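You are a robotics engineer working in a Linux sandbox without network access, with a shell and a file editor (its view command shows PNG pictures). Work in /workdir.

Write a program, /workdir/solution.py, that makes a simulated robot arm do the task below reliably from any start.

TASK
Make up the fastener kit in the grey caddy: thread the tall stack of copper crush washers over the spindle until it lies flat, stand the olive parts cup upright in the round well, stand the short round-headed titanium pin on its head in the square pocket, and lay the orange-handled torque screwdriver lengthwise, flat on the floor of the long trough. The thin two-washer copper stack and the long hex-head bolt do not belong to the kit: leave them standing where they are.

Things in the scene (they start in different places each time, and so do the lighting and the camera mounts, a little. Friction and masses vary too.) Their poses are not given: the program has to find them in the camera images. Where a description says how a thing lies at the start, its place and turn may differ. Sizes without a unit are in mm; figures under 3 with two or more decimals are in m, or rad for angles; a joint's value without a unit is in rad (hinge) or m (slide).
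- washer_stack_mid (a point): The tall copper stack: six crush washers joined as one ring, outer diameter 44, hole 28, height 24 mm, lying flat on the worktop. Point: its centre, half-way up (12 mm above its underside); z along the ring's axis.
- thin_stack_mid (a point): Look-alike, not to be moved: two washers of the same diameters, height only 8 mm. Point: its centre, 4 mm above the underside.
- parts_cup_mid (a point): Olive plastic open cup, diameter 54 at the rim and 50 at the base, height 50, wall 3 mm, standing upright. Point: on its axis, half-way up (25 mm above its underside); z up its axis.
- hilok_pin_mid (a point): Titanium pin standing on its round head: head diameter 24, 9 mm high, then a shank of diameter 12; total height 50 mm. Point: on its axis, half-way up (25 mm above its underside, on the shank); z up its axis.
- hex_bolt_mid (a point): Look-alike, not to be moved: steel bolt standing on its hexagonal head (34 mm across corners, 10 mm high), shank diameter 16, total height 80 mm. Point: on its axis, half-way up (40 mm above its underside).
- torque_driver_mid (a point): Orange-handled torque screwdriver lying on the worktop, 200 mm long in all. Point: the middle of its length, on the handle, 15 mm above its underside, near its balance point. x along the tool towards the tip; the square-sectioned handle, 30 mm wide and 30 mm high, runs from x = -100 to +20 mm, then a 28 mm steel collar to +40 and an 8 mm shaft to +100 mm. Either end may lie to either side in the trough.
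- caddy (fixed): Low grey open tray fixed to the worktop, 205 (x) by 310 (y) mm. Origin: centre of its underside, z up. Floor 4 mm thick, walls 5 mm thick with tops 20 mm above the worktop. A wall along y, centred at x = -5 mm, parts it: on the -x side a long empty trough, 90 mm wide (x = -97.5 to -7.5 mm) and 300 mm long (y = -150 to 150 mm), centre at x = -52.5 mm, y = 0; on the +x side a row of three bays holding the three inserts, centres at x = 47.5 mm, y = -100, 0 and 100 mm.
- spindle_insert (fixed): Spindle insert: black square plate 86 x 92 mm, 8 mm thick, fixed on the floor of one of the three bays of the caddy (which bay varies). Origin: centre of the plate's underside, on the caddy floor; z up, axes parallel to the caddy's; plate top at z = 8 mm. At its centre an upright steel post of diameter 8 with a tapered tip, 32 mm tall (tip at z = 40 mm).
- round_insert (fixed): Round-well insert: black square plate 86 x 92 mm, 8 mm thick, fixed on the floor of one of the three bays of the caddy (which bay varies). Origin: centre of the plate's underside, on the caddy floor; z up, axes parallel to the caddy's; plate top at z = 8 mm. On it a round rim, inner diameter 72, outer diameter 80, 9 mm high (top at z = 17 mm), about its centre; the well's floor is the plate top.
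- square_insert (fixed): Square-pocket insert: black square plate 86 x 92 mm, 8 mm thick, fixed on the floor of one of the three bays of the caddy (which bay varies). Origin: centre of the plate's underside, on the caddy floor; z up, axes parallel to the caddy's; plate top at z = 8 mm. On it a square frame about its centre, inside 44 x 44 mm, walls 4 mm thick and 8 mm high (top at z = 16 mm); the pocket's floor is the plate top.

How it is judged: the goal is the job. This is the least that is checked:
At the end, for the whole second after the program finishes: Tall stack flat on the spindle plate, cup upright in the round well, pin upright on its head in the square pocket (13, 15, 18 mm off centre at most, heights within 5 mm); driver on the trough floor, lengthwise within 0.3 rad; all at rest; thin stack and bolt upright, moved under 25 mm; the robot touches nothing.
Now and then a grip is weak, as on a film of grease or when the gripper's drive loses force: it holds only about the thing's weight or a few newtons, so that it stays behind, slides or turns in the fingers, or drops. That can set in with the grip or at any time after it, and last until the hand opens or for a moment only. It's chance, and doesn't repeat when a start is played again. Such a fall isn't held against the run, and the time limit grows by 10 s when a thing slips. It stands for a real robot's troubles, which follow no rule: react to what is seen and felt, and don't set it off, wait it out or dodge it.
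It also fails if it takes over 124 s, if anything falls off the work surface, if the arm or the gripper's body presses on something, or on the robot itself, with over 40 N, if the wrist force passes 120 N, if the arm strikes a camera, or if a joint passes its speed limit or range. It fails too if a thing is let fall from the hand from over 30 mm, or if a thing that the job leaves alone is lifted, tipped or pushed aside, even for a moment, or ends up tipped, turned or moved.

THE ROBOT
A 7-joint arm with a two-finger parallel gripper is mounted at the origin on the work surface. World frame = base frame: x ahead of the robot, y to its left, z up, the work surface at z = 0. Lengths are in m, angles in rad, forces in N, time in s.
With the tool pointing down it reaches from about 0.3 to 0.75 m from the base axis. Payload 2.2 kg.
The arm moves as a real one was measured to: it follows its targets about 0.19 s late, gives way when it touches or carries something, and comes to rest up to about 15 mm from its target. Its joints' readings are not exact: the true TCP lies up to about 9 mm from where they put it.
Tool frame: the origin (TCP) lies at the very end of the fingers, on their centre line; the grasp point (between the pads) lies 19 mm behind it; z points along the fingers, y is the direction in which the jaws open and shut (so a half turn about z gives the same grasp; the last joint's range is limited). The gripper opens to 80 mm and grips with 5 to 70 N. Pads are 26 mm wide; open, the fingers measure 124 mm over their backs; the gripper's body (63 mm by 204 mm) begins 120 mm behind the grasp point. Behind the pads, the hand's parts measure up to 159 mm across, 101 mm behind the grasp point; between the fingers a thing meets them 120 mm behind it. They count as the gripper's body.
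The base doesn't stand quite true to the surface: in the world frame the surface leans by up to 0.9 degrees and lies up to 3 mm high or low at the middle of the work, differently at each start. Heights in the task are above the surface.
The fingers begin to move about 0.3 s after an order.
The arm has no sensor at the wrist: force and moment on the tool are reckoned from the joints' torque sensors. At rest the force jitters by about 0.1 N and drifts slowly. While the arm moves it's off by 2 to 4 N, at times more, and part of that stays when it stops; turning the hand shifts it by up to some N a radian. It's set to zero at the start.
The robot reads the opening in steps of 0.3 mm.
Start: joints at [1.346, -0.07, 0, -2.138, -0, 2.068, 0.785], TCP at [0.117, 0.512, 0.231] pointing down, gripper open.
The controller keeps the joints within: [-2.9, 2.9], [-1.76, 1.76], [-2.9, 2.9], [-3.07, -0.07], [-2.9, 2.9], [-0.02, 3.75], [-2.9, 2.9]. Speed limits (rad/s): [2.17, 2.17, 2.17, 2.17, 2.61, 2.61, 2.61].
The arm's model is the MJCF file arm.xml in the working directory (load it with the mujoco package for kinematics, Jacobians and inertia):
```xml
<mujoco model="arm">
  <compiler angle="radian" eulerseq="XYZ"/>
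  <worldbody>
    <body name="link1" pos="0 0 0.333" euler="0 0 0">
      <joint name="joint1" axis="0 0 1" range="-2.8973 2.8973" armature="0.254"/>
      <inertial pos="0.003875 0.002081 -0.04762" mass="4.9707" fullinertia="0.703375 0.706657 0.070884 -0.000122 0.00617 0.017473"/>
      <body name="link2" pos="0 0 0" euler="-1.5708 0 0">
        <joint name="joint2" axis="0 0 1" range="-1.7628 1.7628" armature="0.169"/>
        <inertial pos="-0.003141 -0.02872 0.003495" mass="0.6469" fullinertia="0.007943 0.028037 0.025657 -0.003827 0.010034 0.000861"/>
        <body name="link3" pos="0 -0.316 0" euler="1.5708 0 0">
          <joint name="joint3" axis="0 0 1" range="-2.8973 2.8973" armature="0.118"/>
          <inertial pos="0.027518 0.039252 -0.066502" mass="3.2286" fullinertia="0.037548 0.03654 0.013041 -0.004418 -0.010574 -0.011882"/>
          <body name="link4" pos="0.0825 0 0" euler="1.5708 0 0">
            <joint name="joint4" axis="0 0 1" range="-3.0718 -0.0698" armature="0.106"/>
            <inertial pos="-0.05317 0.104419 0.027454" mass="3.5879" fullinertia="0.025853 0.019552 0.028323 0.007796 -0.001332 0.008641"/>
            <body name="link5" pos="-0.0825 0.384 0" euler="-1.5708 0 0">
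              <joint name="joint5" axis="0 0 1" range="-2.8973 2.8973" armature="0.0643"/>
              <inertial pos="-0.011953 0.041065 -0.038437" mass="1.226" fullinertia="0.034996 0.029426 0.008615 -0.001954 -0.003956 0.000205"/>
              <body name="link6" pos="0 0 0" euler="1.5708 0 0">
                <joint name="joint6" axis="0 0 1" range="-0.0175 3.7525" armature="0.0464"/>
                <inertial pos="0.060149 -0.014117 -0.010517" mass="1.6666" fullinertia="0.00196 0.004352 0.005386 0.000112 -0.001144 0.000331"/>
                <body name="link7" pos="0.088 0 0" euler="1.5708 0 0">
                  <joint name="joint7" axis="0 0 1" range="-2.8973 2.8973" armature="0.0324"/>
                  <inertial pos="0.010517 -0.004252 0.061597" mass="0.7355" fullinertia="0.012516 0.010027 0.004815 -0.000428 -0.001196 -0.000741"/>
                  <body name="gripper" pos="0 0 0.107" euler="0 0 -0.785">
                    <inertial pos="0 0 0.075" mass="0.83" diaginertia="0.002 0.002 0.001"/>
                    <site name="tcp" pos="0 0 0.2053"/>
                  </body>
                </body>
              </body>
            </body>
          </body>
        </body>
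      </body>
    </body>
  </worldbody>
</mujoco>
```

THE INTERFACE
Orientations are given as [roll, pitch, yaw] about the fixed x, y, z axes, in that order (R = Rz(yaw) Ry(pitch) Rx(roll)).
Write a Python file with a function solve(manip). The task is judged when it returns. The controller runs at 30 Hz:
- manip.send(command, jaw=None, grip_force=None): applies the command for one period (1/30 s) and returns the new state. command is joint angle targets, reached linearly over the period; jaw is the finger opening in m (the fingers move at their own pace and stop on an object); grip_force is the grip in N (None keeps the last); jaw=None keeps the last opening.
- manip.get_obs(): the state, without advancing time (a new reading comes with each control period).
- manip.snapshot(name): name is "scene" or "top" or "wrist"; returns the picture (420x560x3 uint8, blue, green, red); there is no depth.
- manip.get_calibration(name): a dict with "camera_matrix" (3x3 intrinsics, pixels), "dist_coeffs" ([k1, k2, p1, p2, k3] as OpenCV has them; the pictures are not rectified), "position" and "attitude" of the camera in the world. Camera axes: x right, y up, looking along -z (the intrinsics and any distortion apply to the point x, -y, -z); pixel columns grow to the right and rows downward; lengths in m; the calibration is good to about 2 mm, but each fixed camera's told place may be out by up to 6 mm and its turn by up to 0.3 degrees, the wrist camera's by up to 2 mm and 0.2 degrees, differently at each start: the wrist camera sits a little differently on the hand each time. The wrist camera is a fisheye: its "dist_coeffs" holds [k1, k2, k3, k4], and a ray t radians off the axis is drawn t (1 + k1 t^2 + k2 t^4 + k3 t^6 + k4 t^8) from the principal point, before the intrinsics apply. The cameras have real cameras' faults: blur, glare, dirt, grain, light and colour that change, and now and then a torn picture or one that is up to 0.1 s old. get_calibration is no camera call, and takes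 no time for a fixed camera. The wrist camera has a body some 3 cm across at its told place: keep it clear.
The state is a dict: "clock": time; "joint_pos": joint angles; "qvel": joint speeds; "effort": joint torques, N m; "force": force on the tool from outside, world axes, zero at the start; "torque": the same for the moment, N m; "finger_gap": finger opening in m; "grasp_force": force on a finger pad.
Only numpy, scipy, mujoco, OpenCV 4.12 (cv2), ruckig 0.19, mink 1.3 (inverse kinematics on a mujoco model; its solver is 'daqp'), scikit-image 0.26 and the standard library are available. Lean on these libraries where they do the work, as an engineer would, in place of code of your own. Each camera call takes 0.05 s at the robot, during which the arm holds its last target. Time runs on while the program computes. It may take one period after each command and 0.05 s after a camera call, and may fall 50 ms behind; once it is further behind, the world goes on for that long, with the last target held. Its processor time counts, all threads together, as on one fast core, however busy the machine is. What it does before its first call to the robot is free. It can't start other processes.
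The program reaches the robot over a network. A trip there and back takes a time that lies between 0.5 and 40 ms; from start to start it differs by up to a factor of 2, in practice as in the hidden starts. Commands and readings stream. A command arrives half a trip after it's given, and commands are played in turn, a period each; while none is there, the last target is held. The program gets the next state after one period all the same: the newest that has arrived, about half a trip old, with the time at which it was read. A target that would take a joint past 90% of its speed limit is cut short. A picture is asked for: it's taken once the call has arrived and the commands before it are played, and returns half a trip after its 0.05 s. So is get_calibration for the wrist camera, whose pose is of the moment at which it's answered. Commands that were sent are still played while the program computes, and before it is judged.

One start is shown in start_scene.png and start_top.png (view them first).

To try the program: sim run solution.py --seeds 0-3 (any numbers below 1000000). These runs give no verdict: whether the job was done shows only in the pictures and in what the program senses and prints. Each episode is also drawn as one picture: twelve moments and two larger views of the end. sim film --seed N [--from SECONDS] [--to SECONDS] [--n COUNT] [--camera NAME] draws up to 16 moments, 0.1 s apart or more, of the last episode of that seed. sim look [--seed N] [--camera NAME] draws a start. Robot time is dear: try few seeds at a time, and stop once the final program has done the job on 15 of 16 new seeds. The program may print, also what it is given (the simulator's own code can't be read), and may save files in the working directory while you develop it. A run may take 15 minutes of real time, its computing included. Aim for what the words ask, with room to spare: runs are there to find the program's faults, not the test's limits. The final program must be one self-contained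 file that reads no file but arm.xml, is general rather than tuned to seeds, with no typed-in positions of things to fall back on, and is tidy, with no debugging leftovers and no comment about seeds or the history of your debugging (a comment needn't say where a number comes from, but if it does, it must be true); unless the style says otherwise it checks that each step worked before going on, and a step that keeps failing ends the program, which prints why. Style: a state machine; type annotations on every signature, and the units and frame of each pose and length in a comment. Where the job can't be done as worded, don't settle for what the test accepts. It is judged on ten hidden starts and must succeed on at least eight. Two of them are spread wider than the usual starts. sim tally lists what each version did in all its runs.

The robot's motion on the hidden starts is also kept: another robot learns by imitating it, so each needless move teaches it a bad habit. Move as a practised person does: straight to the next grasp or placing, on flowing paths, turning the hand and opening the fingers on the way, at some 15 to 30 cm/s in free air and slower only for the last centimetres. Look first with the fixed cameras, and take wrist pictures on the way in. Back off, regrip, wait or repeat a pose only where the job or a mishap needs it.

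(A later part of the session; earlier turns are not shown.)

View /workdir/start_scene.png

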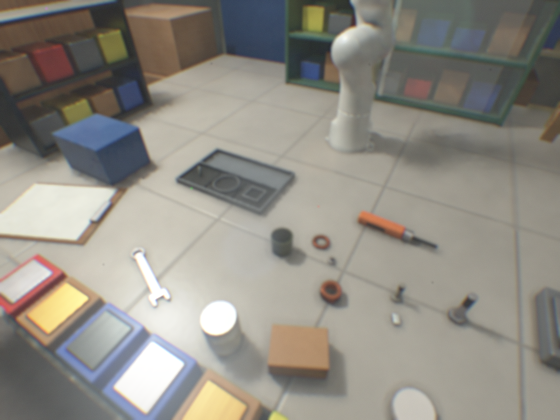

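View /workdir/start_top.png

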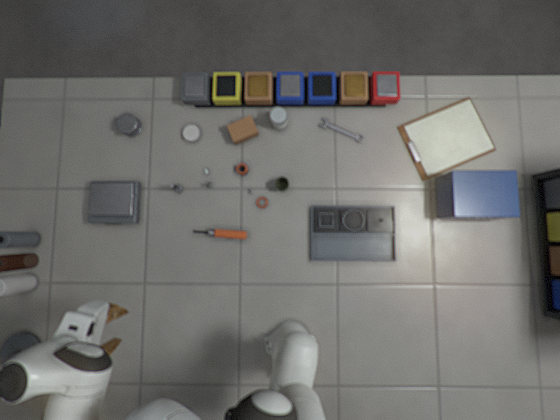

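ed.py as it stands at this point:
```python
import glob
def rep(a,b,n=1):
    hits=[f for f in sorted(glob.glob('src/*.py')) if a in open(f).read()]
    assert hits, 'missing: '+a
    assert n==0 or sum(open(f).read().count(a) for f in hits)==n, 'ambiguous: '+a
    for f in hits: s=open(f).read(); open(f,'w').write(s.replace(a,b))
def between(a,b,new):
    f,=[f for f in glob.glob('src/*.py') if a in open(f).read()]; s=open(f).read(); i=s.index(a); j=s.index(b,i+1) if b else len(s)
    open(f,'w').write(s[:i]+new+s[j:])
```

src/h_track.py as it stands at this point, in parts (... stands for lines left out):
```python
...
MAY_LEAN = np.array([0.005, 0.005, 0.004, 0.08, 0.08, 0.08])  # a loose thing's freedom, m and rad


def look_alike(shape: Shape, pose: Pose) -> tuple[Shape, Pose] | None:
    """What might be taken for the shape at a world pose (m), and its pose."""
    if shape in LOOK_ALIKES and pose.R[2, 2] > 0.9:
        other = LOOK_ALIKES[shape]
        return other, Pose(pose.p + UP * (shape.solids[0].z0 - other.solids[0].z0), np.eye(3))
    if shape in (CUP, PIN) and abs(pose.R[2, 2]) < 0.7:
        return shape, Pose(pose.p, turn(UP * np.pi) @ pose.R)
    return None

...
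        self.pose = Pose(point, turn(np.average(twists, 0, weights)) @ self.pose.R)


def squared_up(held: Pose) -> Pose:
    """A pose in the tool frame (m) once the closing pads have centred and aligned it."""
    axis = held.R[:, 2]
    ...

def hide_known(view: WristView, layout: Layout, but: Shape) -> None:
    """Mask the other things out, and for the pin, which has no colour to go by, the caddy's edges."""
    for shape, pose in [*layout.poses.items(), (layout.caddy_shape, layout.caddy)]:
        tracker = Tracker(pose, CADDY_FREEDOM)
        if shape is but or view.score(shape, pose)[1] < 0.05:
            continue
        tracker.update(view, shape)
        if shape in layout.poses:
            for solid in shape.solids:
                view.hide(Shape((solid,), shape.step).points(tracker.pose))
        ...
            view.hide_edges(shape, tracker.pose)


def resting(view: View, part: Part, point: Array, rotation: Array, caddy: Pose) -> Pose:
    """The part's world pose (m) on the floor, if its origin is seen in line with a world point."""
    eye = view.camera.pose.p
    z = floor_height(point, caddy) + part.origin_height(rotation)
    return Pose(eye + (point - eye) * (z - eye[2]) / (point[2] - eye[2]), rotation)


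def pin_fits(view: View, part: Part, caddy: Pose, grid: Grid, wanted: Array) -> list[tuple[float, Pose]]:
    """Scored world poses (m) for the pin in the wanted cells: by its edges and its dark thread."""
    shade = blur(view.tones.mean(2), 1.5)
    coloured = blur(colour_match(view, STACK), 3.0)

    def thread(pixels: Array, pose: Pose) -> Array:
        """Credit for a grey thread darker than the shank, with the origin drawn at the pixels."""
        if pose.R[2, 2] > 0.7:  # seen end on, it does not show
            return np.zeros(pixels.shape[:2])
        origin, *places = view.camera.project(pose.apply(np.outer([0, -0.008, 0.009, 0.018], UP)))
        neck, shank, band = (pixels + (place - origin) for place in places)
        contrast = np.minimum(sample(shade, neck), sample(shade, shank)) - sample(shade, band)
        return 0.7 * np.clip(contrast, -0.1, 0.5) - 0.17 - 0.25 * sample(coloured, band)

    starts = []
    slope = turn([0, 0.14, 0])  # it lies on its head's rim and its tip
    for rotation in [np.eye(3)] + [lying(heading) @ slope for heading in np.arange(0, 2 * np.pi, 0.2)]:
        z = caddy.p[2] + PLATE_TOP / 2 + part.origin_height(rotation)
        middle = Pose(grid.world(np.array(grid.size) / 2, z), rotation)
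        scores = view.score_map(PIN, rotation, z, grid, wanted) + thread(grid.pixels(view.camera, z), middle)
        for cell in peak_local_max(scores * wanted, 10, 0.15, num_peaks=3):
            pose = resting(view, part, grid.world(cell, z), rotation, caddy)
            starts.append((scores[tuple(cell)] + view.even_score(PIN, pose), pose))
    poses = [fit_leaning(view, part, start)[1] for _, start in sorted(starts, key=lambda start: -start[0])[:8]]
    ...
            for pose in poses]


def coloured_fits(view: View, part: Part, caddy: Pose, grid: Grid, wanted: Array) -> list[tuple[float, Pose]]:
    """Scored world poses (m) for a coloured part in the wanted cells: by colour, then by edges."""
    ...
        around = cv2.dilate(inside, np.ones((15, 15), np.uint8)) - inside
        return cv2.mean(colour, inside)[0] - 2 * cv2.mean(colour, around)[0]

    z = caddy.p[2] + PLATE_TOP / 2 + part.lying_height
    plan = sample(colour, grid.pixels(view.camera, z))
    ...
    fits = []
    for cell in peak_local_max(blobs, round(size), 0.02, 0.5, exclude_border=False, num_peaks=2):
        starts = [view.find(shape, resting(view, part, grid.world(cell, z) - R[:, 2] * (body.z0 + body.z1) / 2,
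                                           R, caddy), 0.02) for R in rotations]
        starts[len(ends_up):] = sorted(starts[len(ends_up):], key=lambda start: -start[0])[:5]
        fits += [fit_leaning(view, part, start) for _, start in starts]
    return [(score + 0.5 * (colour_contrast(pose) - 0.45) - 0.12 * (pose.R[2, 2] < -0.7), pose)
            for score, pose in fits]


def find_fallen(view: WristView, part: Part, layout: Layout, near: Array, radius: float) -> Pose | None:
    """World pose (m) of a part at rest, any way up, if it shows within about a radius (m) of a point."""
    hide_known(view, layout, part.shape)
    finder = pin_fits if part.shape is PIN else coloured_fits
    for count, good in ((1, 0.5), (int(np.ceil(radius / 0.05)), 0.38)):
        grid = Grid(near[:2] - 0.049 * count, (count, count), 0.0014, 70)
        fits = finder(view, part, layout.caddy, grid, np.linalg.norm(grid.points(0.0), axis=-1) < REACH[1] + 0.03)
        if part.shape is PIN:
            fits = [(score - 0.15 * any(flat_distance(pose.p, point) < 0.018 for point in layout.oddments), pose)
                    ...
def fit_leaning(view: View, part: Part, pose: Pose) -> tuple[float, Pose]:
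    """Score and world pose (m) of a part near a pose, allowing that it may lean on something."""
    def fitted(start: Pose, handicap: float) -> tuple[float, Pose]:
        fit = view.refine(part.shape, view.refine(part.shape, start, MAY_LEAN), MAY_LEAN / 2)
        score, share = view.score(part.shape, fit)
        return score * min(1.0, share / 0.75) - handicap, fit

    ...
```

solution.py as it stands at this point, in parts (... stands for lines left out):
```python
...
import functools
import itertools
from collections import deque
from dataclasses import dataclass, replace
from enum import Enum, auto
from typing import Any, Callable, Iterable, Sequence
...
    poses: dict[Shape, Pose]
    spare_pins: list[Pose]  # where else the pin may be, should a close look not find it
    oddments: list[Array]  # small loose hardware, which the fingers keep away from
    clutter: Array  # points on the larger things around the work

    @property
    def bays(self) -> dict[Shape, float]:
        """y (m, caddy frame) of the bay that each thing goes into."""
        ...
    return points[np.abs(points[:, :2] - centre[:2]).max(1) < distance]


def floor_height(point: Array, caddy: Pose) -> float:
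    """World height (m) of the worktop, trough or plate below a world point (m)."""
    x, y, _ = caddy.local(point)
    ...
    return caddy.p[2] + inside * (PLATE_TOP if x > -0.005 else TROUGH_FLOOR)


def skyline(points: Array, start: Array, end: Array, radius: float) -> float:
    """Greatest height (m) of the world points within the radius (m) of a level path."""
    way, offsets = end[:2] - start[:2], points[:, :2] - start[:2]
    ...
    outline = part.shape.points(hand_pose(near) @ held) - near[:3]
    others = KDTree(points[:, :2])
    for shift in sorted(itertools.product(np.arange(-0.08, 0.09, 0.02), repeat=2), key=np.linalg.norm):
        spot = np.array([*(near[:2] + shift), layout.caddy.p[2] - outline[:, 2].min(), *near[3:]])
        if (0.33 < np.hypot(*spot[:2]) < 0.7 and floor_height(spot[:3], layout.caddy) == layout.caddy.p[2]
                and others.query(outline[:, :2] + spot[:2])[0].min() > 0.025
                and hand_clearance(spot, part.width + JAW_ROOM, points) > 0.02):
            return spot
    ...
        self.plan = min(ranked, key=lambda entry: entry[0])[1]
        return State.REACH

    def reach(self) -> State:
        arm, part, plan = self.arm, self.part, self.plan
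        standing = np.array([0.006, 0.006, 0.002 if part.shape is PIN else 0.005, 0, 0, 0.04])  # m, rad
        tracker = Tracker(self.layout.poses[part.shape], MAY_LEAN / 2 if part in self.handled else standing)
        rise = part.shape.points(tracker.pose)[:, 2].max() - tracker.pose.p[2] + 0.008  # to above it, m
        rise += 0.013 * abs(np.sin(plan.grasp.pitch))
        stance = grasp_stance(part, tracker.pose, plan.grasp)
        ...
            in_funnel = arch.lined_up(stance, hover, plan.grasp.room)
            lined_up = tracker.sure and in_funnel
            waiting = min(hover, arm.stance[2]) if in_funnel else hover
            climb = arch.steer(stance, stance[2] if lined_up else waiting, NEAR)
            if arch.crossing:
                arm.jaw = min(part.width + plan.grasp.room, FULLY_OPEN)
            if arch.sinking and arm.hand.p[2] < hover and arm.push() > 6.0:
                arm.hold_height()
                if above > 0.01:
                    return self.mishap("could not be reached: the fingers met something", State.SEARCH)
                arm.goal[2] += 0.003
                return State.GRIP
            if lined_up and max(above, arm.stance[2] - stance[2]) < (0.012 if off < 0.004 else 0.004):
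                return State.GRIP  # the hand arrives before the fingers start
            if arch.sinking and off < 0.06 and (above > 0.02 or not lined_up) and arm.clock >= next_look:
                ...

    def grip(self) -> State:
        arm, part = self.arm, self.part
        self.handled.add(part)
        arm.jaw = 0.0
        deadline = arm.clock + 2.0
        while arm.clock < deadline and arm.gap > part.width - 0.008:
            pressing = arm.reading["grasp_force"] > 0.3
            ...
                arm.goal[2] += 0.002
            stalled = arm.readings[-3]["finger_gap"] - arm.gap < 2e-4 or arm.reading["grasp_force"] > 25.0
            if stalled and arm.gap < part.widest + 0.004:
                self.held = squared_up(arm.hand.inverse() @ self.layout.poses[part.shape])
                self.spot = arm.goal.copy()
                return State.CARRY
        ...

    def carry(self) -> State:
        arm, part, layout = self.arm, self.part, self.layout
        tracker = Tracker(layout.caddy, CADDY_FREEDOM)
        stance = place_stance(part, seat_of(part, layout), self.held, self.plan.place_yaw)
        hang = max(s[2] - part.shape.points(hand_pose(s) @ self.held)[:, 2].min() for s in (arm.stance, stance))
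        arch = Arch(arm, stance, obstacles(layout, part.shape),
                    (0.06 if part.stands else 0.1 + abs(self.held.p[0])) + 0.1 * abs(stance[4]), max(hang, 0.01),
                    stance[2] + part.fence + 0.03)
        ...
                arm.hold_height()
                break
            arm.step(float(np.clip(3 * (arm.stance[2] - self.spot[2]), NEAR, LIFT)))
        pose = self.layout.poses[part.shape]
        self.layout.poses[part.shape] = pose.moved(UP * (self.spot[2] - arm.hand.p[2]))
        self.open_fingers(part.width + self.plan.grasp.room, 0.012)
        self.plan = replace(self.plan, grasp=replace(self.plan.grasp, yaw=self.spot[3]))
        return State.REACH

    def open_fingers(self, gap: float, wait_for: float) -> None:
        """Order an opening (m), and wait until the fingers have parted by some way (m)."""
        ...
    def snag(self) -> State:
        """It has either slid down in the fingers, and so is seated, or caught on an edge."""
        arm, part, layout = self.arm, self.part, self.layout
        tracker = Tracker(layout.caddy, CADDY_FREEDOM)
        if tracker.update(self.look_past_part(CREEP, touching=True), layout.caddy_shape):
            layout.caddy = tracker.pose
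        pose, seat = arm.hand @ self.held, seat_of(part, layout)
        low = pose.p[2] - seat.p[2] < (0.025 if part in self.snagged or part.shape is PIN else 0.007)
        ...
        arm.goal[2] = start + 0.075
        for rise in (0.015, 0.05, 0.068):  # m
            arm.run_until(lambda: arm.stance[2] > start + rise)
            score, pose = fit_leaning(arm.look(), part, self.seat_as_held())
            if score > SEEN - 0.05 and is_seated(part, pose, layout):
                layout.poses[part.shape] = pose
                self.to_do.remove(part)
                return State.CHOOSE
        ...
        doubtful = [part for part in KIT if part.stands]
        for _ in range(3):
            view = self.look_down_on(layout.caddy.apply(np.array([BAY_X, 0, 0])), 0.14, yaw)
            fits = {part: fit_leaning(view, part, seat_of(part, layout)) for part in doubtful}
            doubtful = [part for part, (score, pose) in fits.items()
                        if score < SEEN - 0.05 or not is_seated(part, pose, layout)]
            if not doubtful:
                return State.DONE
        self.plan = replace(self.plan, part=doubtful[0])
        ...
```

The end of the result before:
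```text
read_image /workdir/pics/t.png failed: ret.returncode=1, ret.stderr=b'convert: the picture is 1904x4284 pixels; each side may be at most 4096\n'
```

```bash
cd /workdir && export OPENBLAS_NUM_THREADS=1; python replay.py j6 f6 g6 j9 >/dev/null
```

View /workdir/pics/t.png

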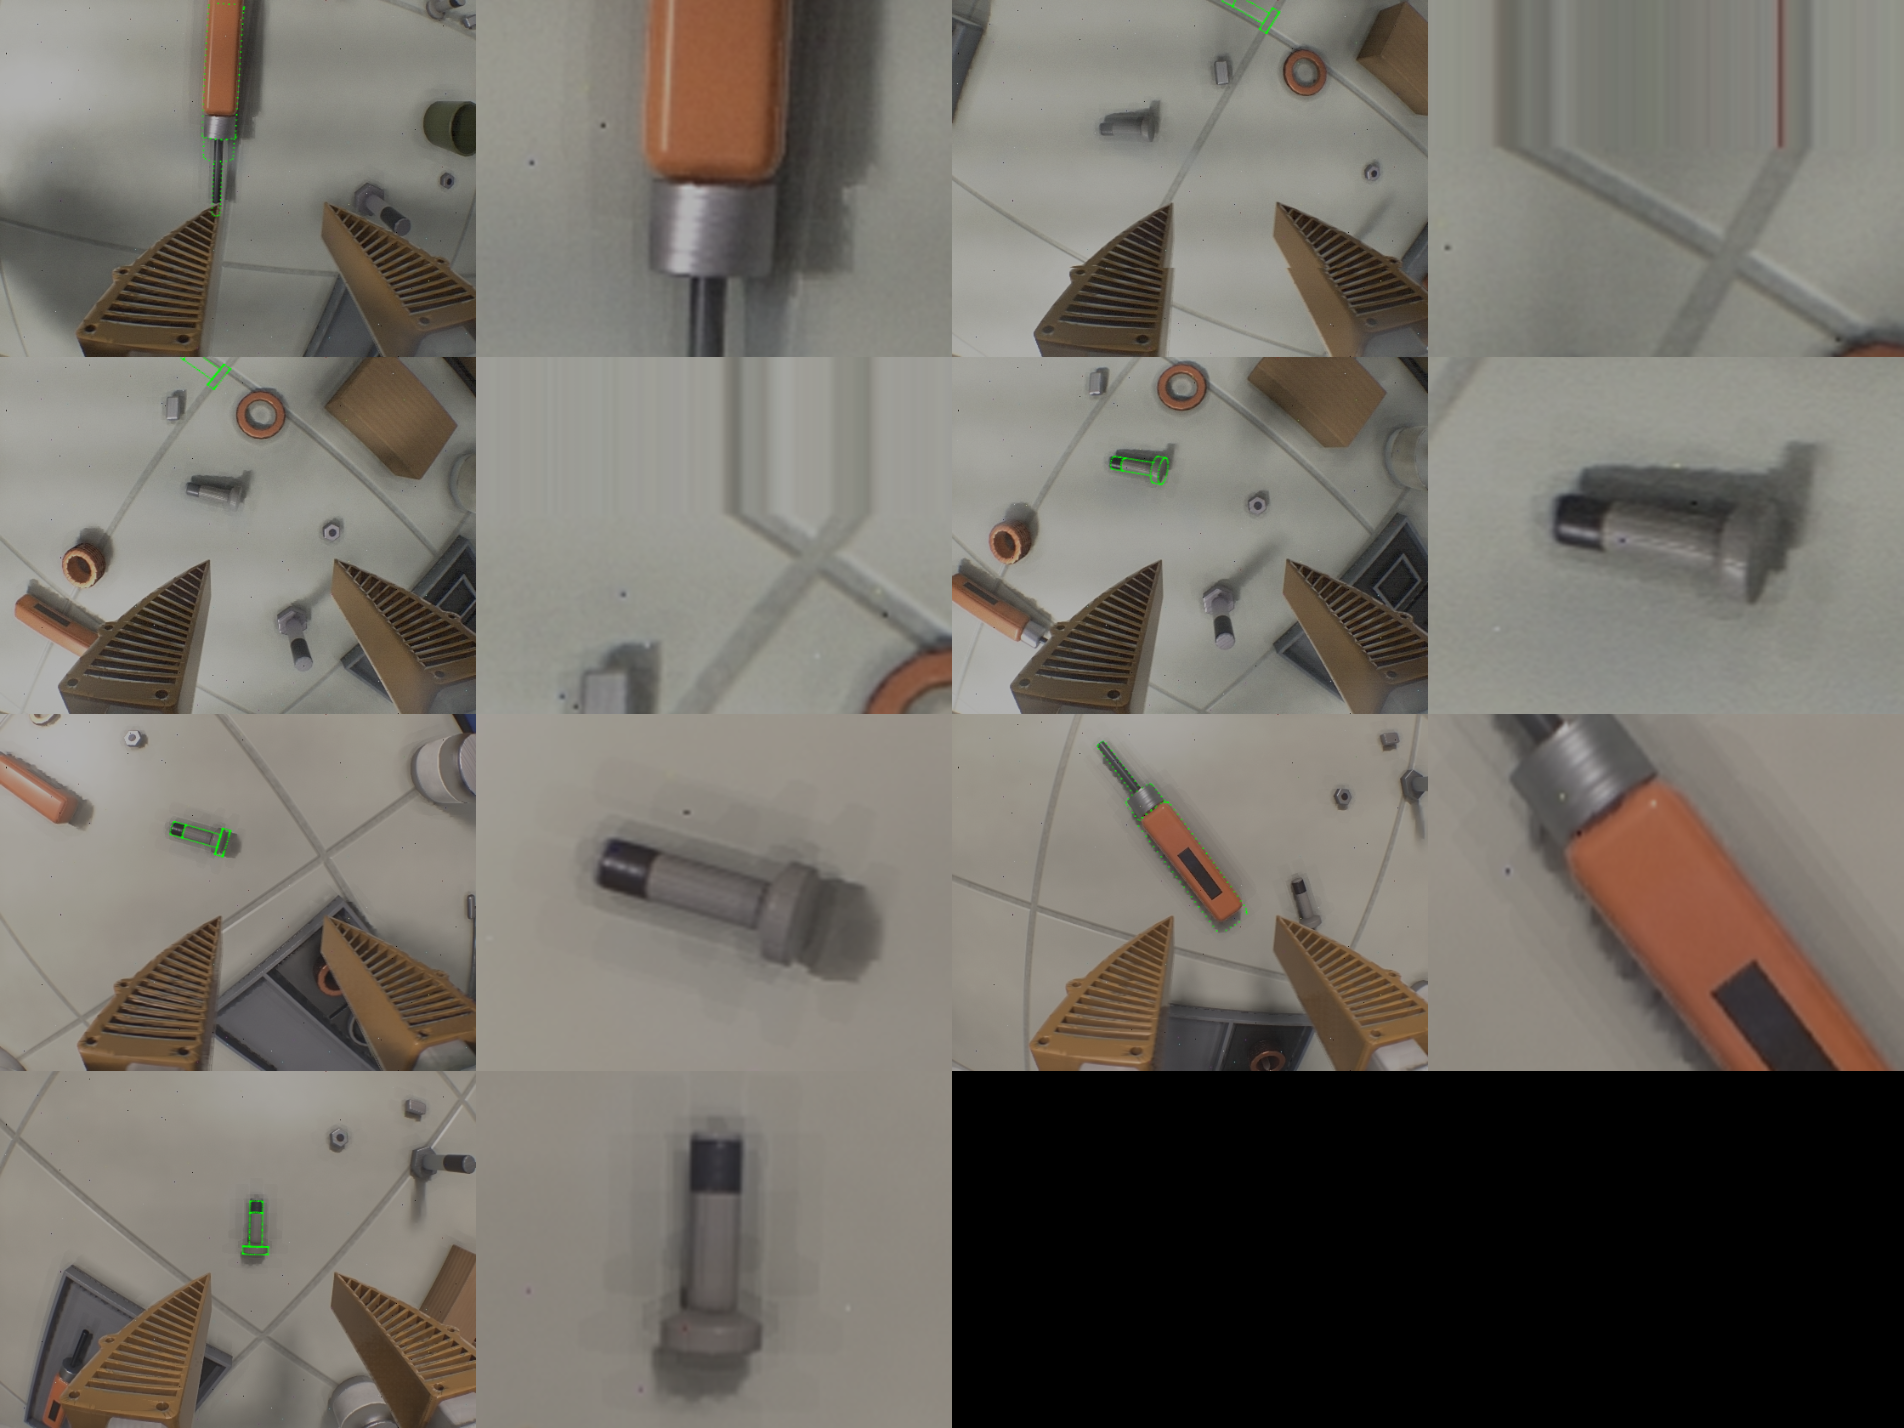

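```bash
cd /workdir && export OPENBLAS_NUM_THREADS=1; python - <<'E'
from ed import *
rep('dataclass, replace','dataclass, field, replace')
rep('''around the work
''','''around the work
    floor_marks: list[Array] = field(default_factory=list)  # points of the worktop seen from close by
''')
between('def floor_height(','def skyline','''def in_caddy(point: Array, layout: Layout) -> bool:
    """Whether a world point (m) lies over the caddy."""
    x, y, _ = layout.caddy.local(point)
    return abs(x) < CADDY_WALLS[0].half_x and abs(y) < CADDY_WALLS[0].half_y


def floor_height(point: Array, layout: Layout) -> float:
    """World height (m) of the worktop, trough or plate below a world point (m)."""
    if in_caddy(point, layout):
        return layout.caddy.p[2] + (PLATE_TOP if layout.caddy.local(point)[0] > -0.005 else TROUGH_FLOOR)
    marks = np.array([layout.caddy.p, *layout.floor_marks])
    return float(np.average(marks[:, 2], weights=[(flat_distance(mark, point) + 0.1) ** -2 for mark in marks]))


''')
rep('''        spot = np.array([*(near[:2] + shift), layout.caddy.p[2] - outline[:, 2].min(), *near[3:]])
        if (0.33 < np.hypot(*spot[:2]) < 0.7 and floor_height(spot[:3], layout.caddy) == layout.caddy.p[2]
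''','''        spot = near + (*shift, 0, 0, 0)
        spot[2] = floor_height(spot[:3], layout) - outline[:, 2].min() - 0.002
        if (0.33 < np.hypot(*spot[:2]) < 0.7 and not in_caddy(spot[:3], layout)
''')
rep('rotation: Array, caddy: Pose) -> Pose','rotation: Array, layout: Layout) -> Pose')
rep('floor_height(point, caddy)','floor_height(point, layout)')
rep('part: Part, caddy: Pose, grid','part: Part, layout: Layout, grid',2)
rep(' z = caddy.p[2] + PLATE_TOP / 2',' z = layout.caddy.p[2] + PLATE_TOP / 2',2)
rep('rotation, caddy)','rotation, layout)'); rep('R, caddy), 0.02)','R, layout), 0.02)'); rep('finder(view, part, layout.caddy,','finder(view, part, layout,')
rep('''by its edges and its dark thread."""
    shade = blur(view.tones.mean(2), 1.5)
''','''by its edges and its tones."""
    shade = blur(view.tones.mean(2), 1.5)
    grey = np.uint8(45 * shade)
    patches = np.abs(blur((np.float32(grey) - cv2.medianBlur(grey, 75)) * view.clear, 6.0)) / 45
''')
rep('''    def thread(pixels: Array, pose: Pose) -> Array:
        """Credit for a grey thread darker than the shank, with the origin drawn at the pixels."""
        if pose.R[2, 2] > 0.7:  # seen end on, it does not show
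''','''    def credit(pixels: Array, pose: Pose) -> Array:
        """For standing out from the floor and for a dark grey thread, with the origin at the pixels."""
        if pose.R[2, 2] > 0.7:  # seen end on, neither shows
''')
rep('''        return 0.7 * np.clip(contrast, -0.1, 0.5) - 0.17 - 0.25 * sample(coloured, band)
''','''        thread = 0.7 * np.clip(contrast, -0.1, 0.5) * (sample(view.clear, band) > 0.99)
        return thread - 0.25 * sample(coloured, band) + np.minimum(sample(patches, pixels), 0.3) - 0.27
''')
rep('+ thread(','+ credit(',2)
rep('''        fit = view.refine(part.shape, view.refine(part.shape, start, MAY_LEAN), MAY_LEAN / 2)
''','''        freedom = MAY_LEAN * (1, 1, 0.3 if part.shape is PIN else 1, 1, 1, 1)
        fit = view.refine(part.shape, view.refine(part.shape, start, freedom), freedom / 2)
''')
rep('''        fits += [fit_leaning(view, part, start) for _, start in starts]
''','''        found = [fit_leaning(view, part, start) for _, start in starts]
        best = max(found[len(ends_up):], key=lambda fit: fit[0])[1]
        fits += found + [fit_leaning(view, part, end_for_end(best))]
''')
rep('return shape, Pose(pose.p, turn(UP * np.pi) @ pose.R)','return shape, end_for_end(pose)')
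rep('def look_alike(','''def end_for_end(pose: Pose) -> Pose:
    """The pose (m) of a thing that is at the same place the other way round."""
    return Pose(pose.p, pose.R * (1, -1, -1))


def look_alike(''')
rep('''            if score > SEEN - 0.05 and is_seated(part, pose, layout):
                layout.poses''','''            if pose:
                layout.poses''')
rep('score, pose = fit_leaning(arm.look(), part, self.seat_as_held())','pose = seen_seated(arm.look(), part, self.seat_as_held(), layout)')
rep('''            fits = {part: fit_leaning(view, part, seat_of(part, layout)) for part in doubtful}
            doubtful = [part for part, (score, pose) in fits.items()
                        if score < SEEN - 0.05 or not is_seated(part, pose, layout)]
''','''            correct_caddy(view, layout)
            doubtful = [part for part in doubtful if not seen_seated(view, part, seat_of(part, layout), layout)]
''')
rep('''        tracker = Tracker(layout.caddy, CADDY_FREEDOM)
        if tracker.update(self.look_past_part(CREEP, touching=True), layout.caddy_shape):
            layout.caddy = tracker.pose
''','''        correct_caddy(self.look_past_part(CREEP, touching=True), layout)
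''')
rep('def squared_up(','''def correct_caddy(view: WristView, layout: Layout) -> None:
    """Bring the caddy's pose up to date from one still picture, if it shows well."""
    tracker = Tracker(layout.caddy, CADDY_FREEDOM)
    if view.score(layout.caddy_shape, layout.caddy)[1] > 0.3 and tracker.update(view, layout.caddy_shape):
        layout.caddy = tracker.pose


def squared_up(''')
rep('''    hide_known(view, layout, part.shape)
''','''    correct_caddy(view, layout)
    hide_known(view, layout, part.shape)
''')
open('src/h_track.py','a').write('''def seen_seated(view: View, part: Part, seat: Pose, layout: Layout) -> Pose | None:
    """The part's world pose (m), if it is seen properly in its place near the seat pose."""
    score, pose = fit_leaning(view, part, seat)
    if score < SEEN - 0.05 or not is_seated(part, pose, layout):
        return None
    if part.shape is CUP and score < 0.55:  # a poor fit: it may be upside down
        ways = [view.refine(CUP, view.sweep(CUP, way), MAY_LEAN / 2) for way in (pose, end_for_end(pose))]
        right, wrong = (view.score(CUP, way)[0] for way in ways)
        if right < max(wrong, 0.42):
            return None
    return pose


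''')
# reach
rep('''        tracker = Tracker(self.layout.poses[part.shape], MAY_LEAN / 2 if part in self.handled else standing)
''','''        tracker = self.part_tracker()
        by_touch = part.shape is PIN and plan.grasp.pitch != 0  # lying, it is too thin to grip by sight
''')
rep('''        standing = np.array([0.006, 0.006, 0.002 if part.shape is PIN else 0.005, 0, 0, 0.04])  # m, rad
''','')
rep('''    def reach(self)''','''    def part_tracker(self) -> Tracker:
        """A tracker for the part. One that has not been handled rests squarely on the worktop."""
        part, pose = self.part, self.layout.poses[self.part.shape]
        if part in self.handled:
            return Tracker(pose, MAY_LEAN / 2)
        z = floor_height(pose.p, self.layout) + part.origin_height(pose.R)
        freedom = np.array([0.006, 0.006, 0.002 if part.shape is PIN else 0.005, 0, 0, 0.04])  # m and rad
        return Tracker(pose.moved(UP * (z - pose.p[2])), freedom)

    def reach(self)''')
rep('''            climb = arch.steer(stance, stance[2] if lined_up else waiting, NEAR)
''','''            bottom = stance[2] - 0.025 * by_touch
            climb = arch.steer(stance, bottom if lined_up else waiting, CREEP if by_touch else NEAR)
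''')
rep('''arm.hand.p[2] < hover and arm.push() > 6.0:''','''arm.hand.p[2] < hover and arm.push() > (4.5 if by_touch else 6.0):''')
rep('''                arm.goal[2] += 0.003
''','''                arm.goal[2] += 0.003
                self.layout.poses[part.shape] = tracker.pose.moved(UP * above * by_touch)
''')
rep('max(above, arm.stance[2] - stance[2]) < (0.012','max(arm.hand.p[2], arm.stance[2]) - bottom < (0.012')
rep('''        self.handled.add(part)
        arm.jaw = 0.0
''','''        pose = self.layout.poses[part.shape]
        if part not in self.handled:
            self.handled.add(part)
            self.layout.floor_marks.append(pose.p - UP * part.origin_height(pose.R))
        arm.jaw = 0.0
''')
rep('squared_up(arm.hand.inverse() @ self.layout.poses[part.shape])','squared_up(arm.hand.inverse() @ pose)')
E
python replay.py j6 j9 j20 f6 f7 f8 f9 g6 g7 g9 j7 j8 j21| cut -c1-200
```

```text
       0.35 [380.8 216.5  17.7] [-1.   9.9 -0.2] 0.20 [385.4 231.2  18.7] [-0.  10.   0.5] 0.16 [384.5 151.8  11.6] [ -0.1 -10.   -0.8]
j6 6.9 driver 0.55 [386.  152.3  13. ] [  7.2 -99.3  -9.2] 0.59
       0.26 [573.1 365.2  15.3] [-5.5  8.3  0.9] 0.25 [569.8 369.8  19.1] [ 5.2 -8.  -3. ] 0.24 [568.3 366.4  15.2] [-2.8  9.2 -2.9]
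j6 38.1 pin 0.35 [571.6 365.3  14.9] [-46.1  88.4   7.9] 2.81
       0.65 [567.8  83.2  19.1] [-5.9  8.   0.4] 0.63 [568.1  83.   19.2] [-6.1  7.9  0.1] 0.34 [571.3  89.4  18.2] [-9.3  3.4 -1.4]
j9 23.7 pin 0.65 [567.9  83.2  19.2] [-59.7  80.1   2.7] 2.76
       0.64 [415.5 118.1  25. ] [-8.   6.  -0.9] 0.53 [478.5  69.4  33.7] [ 8.  -6.   0.9] 0.32 [456.1  86.9  29. ] [ 8.1 -5.8  0.4]
j9 31.0 driver 0.78 [415.6 117.6  29. ] [-79.2  60.6  -7.7] 0.82
       0.69 [565.7  85.3  15.2] [-6.1  7.8 -1.6] 0.68 [565.2  85.2  15.6] [-5.9  8.  -1.5] 0.35 [568.8 113.4  15.2] [-7.8 -6.2 -0.9]
j9 44.0 pin 0.7 [565.3  85.4  15.7] [-59.6  78.9 -15. ] 0.78
       0.49 [409.   65.9  18.2] [7.  7.  1.2] 0.46 [353.7  10.   19.8] [-6.8 -7.1  2.1] 0.34 [394.7  50.2  24.8] [7.6 6.3 1.3]
j20 25.6 driver 0.67 [339.8  -5.2  17.2] [-70.1 -71.   -7.1] 0.7
       0.46 [538.  188.5  17.6] [ 4.2 -8.8 -2. ] 0.43 [538.  188.5  17.6] [ 4.2 -8.8 -2. ] 0.34 [546.4 199.8  18.9] [ 2.7 -9.4 -2.3]
j20 40.8 pin 0.48 [537.  187.5  19.2] [ 27.5 -94.6 -16.9] 2.5
       0.47 [544.3 196.6  23.9] [ 3.1 -9.5  0.4] 0.44 [541.3 193.5  19.3] [ 6.9 -7.2 -0.5] 0.42 [539.3 192.9  22.8] [ 4.3 -8.6 -2.6]
j20 47.0 pin 0.49 [542.9 193.8  18.3] [ 62.8 -77.8   3. ] 3.03
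       0.44 [627.1 206.5  38.2] [-4.3 -0.9  9. ] 0.41 [539.9 193.5  19.3] [ 2.7 -9.6 -0.1] 0.39 [540.7 192.1  19.1] [ 7.  -7.1 -0.9]
j20 53.9 pin 0.46 [548.5 194.5  18.5] [ 44.2 -87.8 -18.6] 3.49
       0.48 [549.3 195.9  18.4] [ 6.1 -7.9  0.3] 0.45 [546.7 197.6  23.4] [ 2.8 -9.6  0.3] 0.43 [549.2 196.7  19. ] [ 6.6 -7.5 -0.4]
j20 59.8 pin 0.56 [552.3 199.4  23.7] [ 45.4 -88.9   6.4] 0.71
       0.41 [628.1 209.   38.5] [-4.3  0.5  9. ] 0.38 [548.7 196.1  19.1] [ 7.  -7.  -1.4] 0.37 [607.7 286.8  38.5] [-2.8 -2.8  9.2]
j20 67.2 pin 0.45 [549.3 195.4  18.3] [ 60.7 -79.4  -1.5] 2.99
       0.43 [610.4 235.7  14.8] [-4.3  8.5 -2.9] 0.41 [645.7 132.2  33.9] [-0.1  4.5  9. ] 0.41 [603.4 233.7  14.5] [-0.3  9.9 -1.2]
f6 17.2 pin 0.47 [604.  233.8  14.5] [ -9.8  99.  -10.5] 3.09
       0.52 [ 559.  -139.    30.7] [-8.2  2.7 -5. ] 0.49 [ 559.5 -138.2   30.8] [-8.6  2.  -4.7] 0.47 [ 558.5 -139.9   26.9] [-8.9  4.4 -1.3]
f7 17.9 pin 0.53 [ 563.2 -121.7   25.2] [ 39.6  89.8 -19.3] 0.77
       0.69 [367.4 -40.9  17.1] [-5.9 -8.  -0.2] 0.69 [367.4 -40.9  16.7] [-5.9 -8.  -0.2] 0.48 [412.6  22.9  16.5] [5.5 8.3 0.2]
f7 26.8 driver 0.85 [414.3  21.8  15.1] [60.  80.   1.5] 0.73
       0.20 [497.1 -57.4  24.8] [ 6.  -8.  -0.6] 0.18 [497.2 -57.4  26.2] [-6.   7.9  0.6] 0.11 [500.3 -60.7  27.1] [ 1.8  9.8 -0.5]
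f8 40.5 washer stack 0.58 [496.9 -69.4  10. ] [ 0.6  7.2 99.7] 0.47
       0.27 [ 584.9 -248.2   48.5] [ 0.5 -0.7 10. ] 0.22 [ 593.  -273.4   40.5] [-9.3  3.6 -0.1] 0.17 [ 584.7 -246.7   56. ] [  0.2  -0.2 -10. ]
f9 9.1 cup 0.3 [ 594.8 -269.    35.6] [-93.6  35.1  -0.5] 1.12
       0.46 [ 583.6 -264.3   50.1] [  0.5   0.7 -10. ] 0.29 [ 580.7 -270.7   45.1] [-9.1  4.2  0.1] 0.27 [ 580.  -272.2   41. ] [-9.1  4.   0.1]
f9 12.1 cup 0.7 [ 583.4 -265.    38.4] [ -9.1 -22.7  97. ] 0.44
       0.53 [ 573.5 -271.1   28. ] [1.3 0.6 9.9] 0.35 [ 574.4 -263.8   36.9] [ 0.5  9.6 -2.9] 0.32 [ 572.2 -270.9   29.7] [ 1.9  9.8 -0.6]
f9 18.9 cup 0.53 [ 582.9 -264.    58.5] [  0.3  13.2 -99.1] 0.48
       0.57 [610.9 231.5  26.8] [-3.   9.4  1.6] 0.43 [604.1 229.7  22.5] [-1.7  9.8 -0.8] 0.43 [610.6 231.9  22.4] [-5.6  8.3 -0.5]
g6 17.9 pin 0.57 [608.4 230.   23.2] [-43.2  90.1   4.6] 3.16
       0.81 [ 556.7 -131.4   23.4] [-9.7  2.2  0.2] 0.78 [ 556.8 -131.5   24.6] [-9.8  2.   0.2] 0.23 [ 556.6 -131.3   24.9] [ 9.5 -2.2 -2.3]
g7 18.1 pin 0.82 [ 556.7 -131.5   23.2] [-97.6  21.6   1.8] 0.62
       0.63 [401.5  23.3  23.3] [7.6 6.4 1.2] 0.49 [401.3  23.9  12. ] [ 6.9  7.3 -0.3] 0.37 [359.6 -16.5  16.6] [-7.2 -6.8  1.5]
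g7 26.7 driver 0.81 [402.2  23.1  12.6] [73.8 67.5  0.2] 0.71
       0.73 [ 554.1 -129.    25. ] [-9.7  2.1 -1.1] 0.69 [ 554.2 -128.9   26.1] [-9.8  1.6 -1. ] 0.59 [ 556.7 -129.3   26.2] [-9.6  2.6 -0.5]
g7 45.2 pin 0.74 [ 554.1 -128.9   25.5] [-97.2  20.8 -10.8] 0.63
       0.59 [ 575.7 -271.    56.4] [ 7.1 -7.  -0.3] 0.47 [ 592.5 -287.4   57.7] [-7.3  6.5 -1.9] 0.38 [ 579.1 -282.6   46.8] [-6.2  7.8  1. ]
g9 9.4 cup 0.61 [ 580.5 -272.3   62.2] [ 76.5 -62.2  16.9] 0.97
       0.22 [605.4 328.9  19.3] [ 5.4 -7.5 -3.7] 0.20 [601.3 346.2  15.8] [ 1.8 -9.7 -1.3] 0.13 [601.2 335.4  19. ] [ 5.3 -7.2 -4.5]
g9 15.6 pin 0.51 [596.7 341.5  30.6] [ -2.5   1.9 100. ] 0.52
       0.18 [633.6 206.   31.9] [-0.4  0.4 10. ] 0.12 [593.6 336.3  20.7] [ 6.6 -6.1 -4.4] 0.12 [593.9 336.   20.6] [ 6.6 -6.3 -4.2]
g9 39.6 pin 0.44 [591.6 342.6  31.3] [-3.7  1.9 99.9] 2.48
       0.28 [658.4 347.   32.1] [-0.9  0.1 10. ] 0.20 [580.4 338.   16.8] [ 9.9  0.  -1.1] 0.10 [629.6 345.3  16.5] [-9.9  0.1 -1.1]
g9 46.1 pin 0.48 [592.4 342.8  32. ] [-3.7  3.8 99.9] 2.32
       0.21 [620.  357.4  16.6] [ 2.1 -9.7 -1.4] 0.17 [628.1 347.1  16.6] [-9.8  0.6 -2. ] 0.16 [628.2 347.1  16.3] [-9.8  0.5 -2. ]
g9 51.4 pin 0.47 [616.6 350.5  31.4] [ -0.5   1.9 100. ] 2.18
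       0.16 [ 562.3 -281.2   38.2] [ 3.4  9.  -2.6] 0.01 [ 593.7 -250.2   37.3] [-8.9 -4.1 -1.9] -0.02 [ 564.6 -274.4   38. ] [ 0.  10.   0.3]
j7 15.8 washer stack 0.77 [ 564.7 -276.1   22.1] [-4.9 -1.7 99.9] 0.34
       0.79 [589.4 -45.6  18.9] [-9.7  2.1  1.1] 0.73 [592.8 -44.   15.3] [ 9.5 -3.1  0.3] 0.66 [588.5 -44.6  10.1] [ 9.7 -2.1 -1.4]
j7 23.7 cup 0.85 [589.3 -44.8  15.3] [-97.   20.9  12.4] 0.47
       0.69 [ 556.7 -266.6   44.5] [ 9.8 -2.  -0.5] 0.69 [ 556.3 -266.7   44. ] [ 9.8 -2.1 -0.7] 0.66 [ 559.6 -258.8   52.1] [-1.6 -9.9 -0.1]
j7 52.0 cup 1.02 [ 556.5 -267.1   41.5] [-97.8  20.4   4.9] 0.47
       0.25 [504.1 -92.8  27.1] [-1.3  9.9 -1. ] 0.16 [502.2 -64.6  30.9] [ 5.6 -8.3 -0.2] 0.14 [491.7 -80.7  28.1] [ 1.2 -9.9  0.5]
j8 9.3 washer stack 0.75 [493.8 -58.7  17.8] [  0.4   0.2 100. ] 0.32
       0.76 [ 697.4 -336.4   29.4] [-6.1 -7.9  0.2] 0.71 [ 695.8 -333.1   33.1] [-7.6  5.4 -3.5] 0.60 [ 696.7 -335.4   30.2] [ 6.  8. -0.]
j8 39.5 cup 0.77 [ 697.2 -336.2   30.1] [-60.8 -79.4   1.8] 0.46
       0.75 [601.8 150.4  31.2] [-4.7  8.8 -0.7] 0.75 [601.7 150.4  31.3] [-4.7  8.8 -0.7] 0.39 [584.4 138.2  30.1] [9.2 3.9 0.6]
j21 8.5 cup 0.77 [602.9 150.   26.5] [ 46.5 -88.3   6.1] 0.39
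       0.81 [ 595.8 -196.4   21.9] [10. -1.  0.] 0.81 [ 595.9 -196.1   20.4] [10. -1.  0.] 0.81 [ 595.8 -196.4   22. ] [10. -1.  0.]
j21 24.0 washer stack 0.81 [ 595.8 -196.4   22.2] [-99.5   9.7  -0.5] 0.38
       0.55 [ 492.9 -220.9   36.8] [-5.  -8.5  1.8] 0.54 [ 497.4 -225.7   37. ] [-9.  -2.1 -3.8] 0.53 [ 490.4 -224.5   33.4] [ 6.9  7.1 -1.1]
j21 60.8 pin 0.74 [ 494.7 -225.5   47.1] [ 2.   3.1 99.9] 0.69
       0.07 [ 443.1 -428.8   43.8] [ 5.5 -8.4  0.4] 0.06 [ 443.3 -428.7   44.8] [-5.4  8.4 -0.4] 0.05 [ 443.2 -428.7   44.6] [-5.4  8.4 -0.4]
j21 69.0 washer stack 0.76 [ 441.3 -428.9   32.4] [ 6.4  4.1 99.7] 0.47
       0.19 [ 458.4 -424.3   36.7] [8.8 4.5 1.1] 0.18 [ 458.5 -424.4   37.2] [-8.9 -4.4 -1.1] 0.12 [ 459.1 -434.2   32.8] [ 7.  -7.2 -0.1]
j21 79.0 washer stack 0.83 [ 452.4 -427.4   27.5] [ 8.8  4.  99.5] 0.41
       0.23 [ 454.7 -417.6   34.8] [1.5 9.9 0.1] 0.20 [ 454.8 -417.8   35.4] [-1.3 -9.9 -0.1] 0.04 [ 453.6 -439.2   40. ] [ 6.6 -7.5  0. ]
j21 81.7 washer stack 0.82 [ 452.9 -427.2   28. ] [ 6.6  2.7 99.7] 0.39
```

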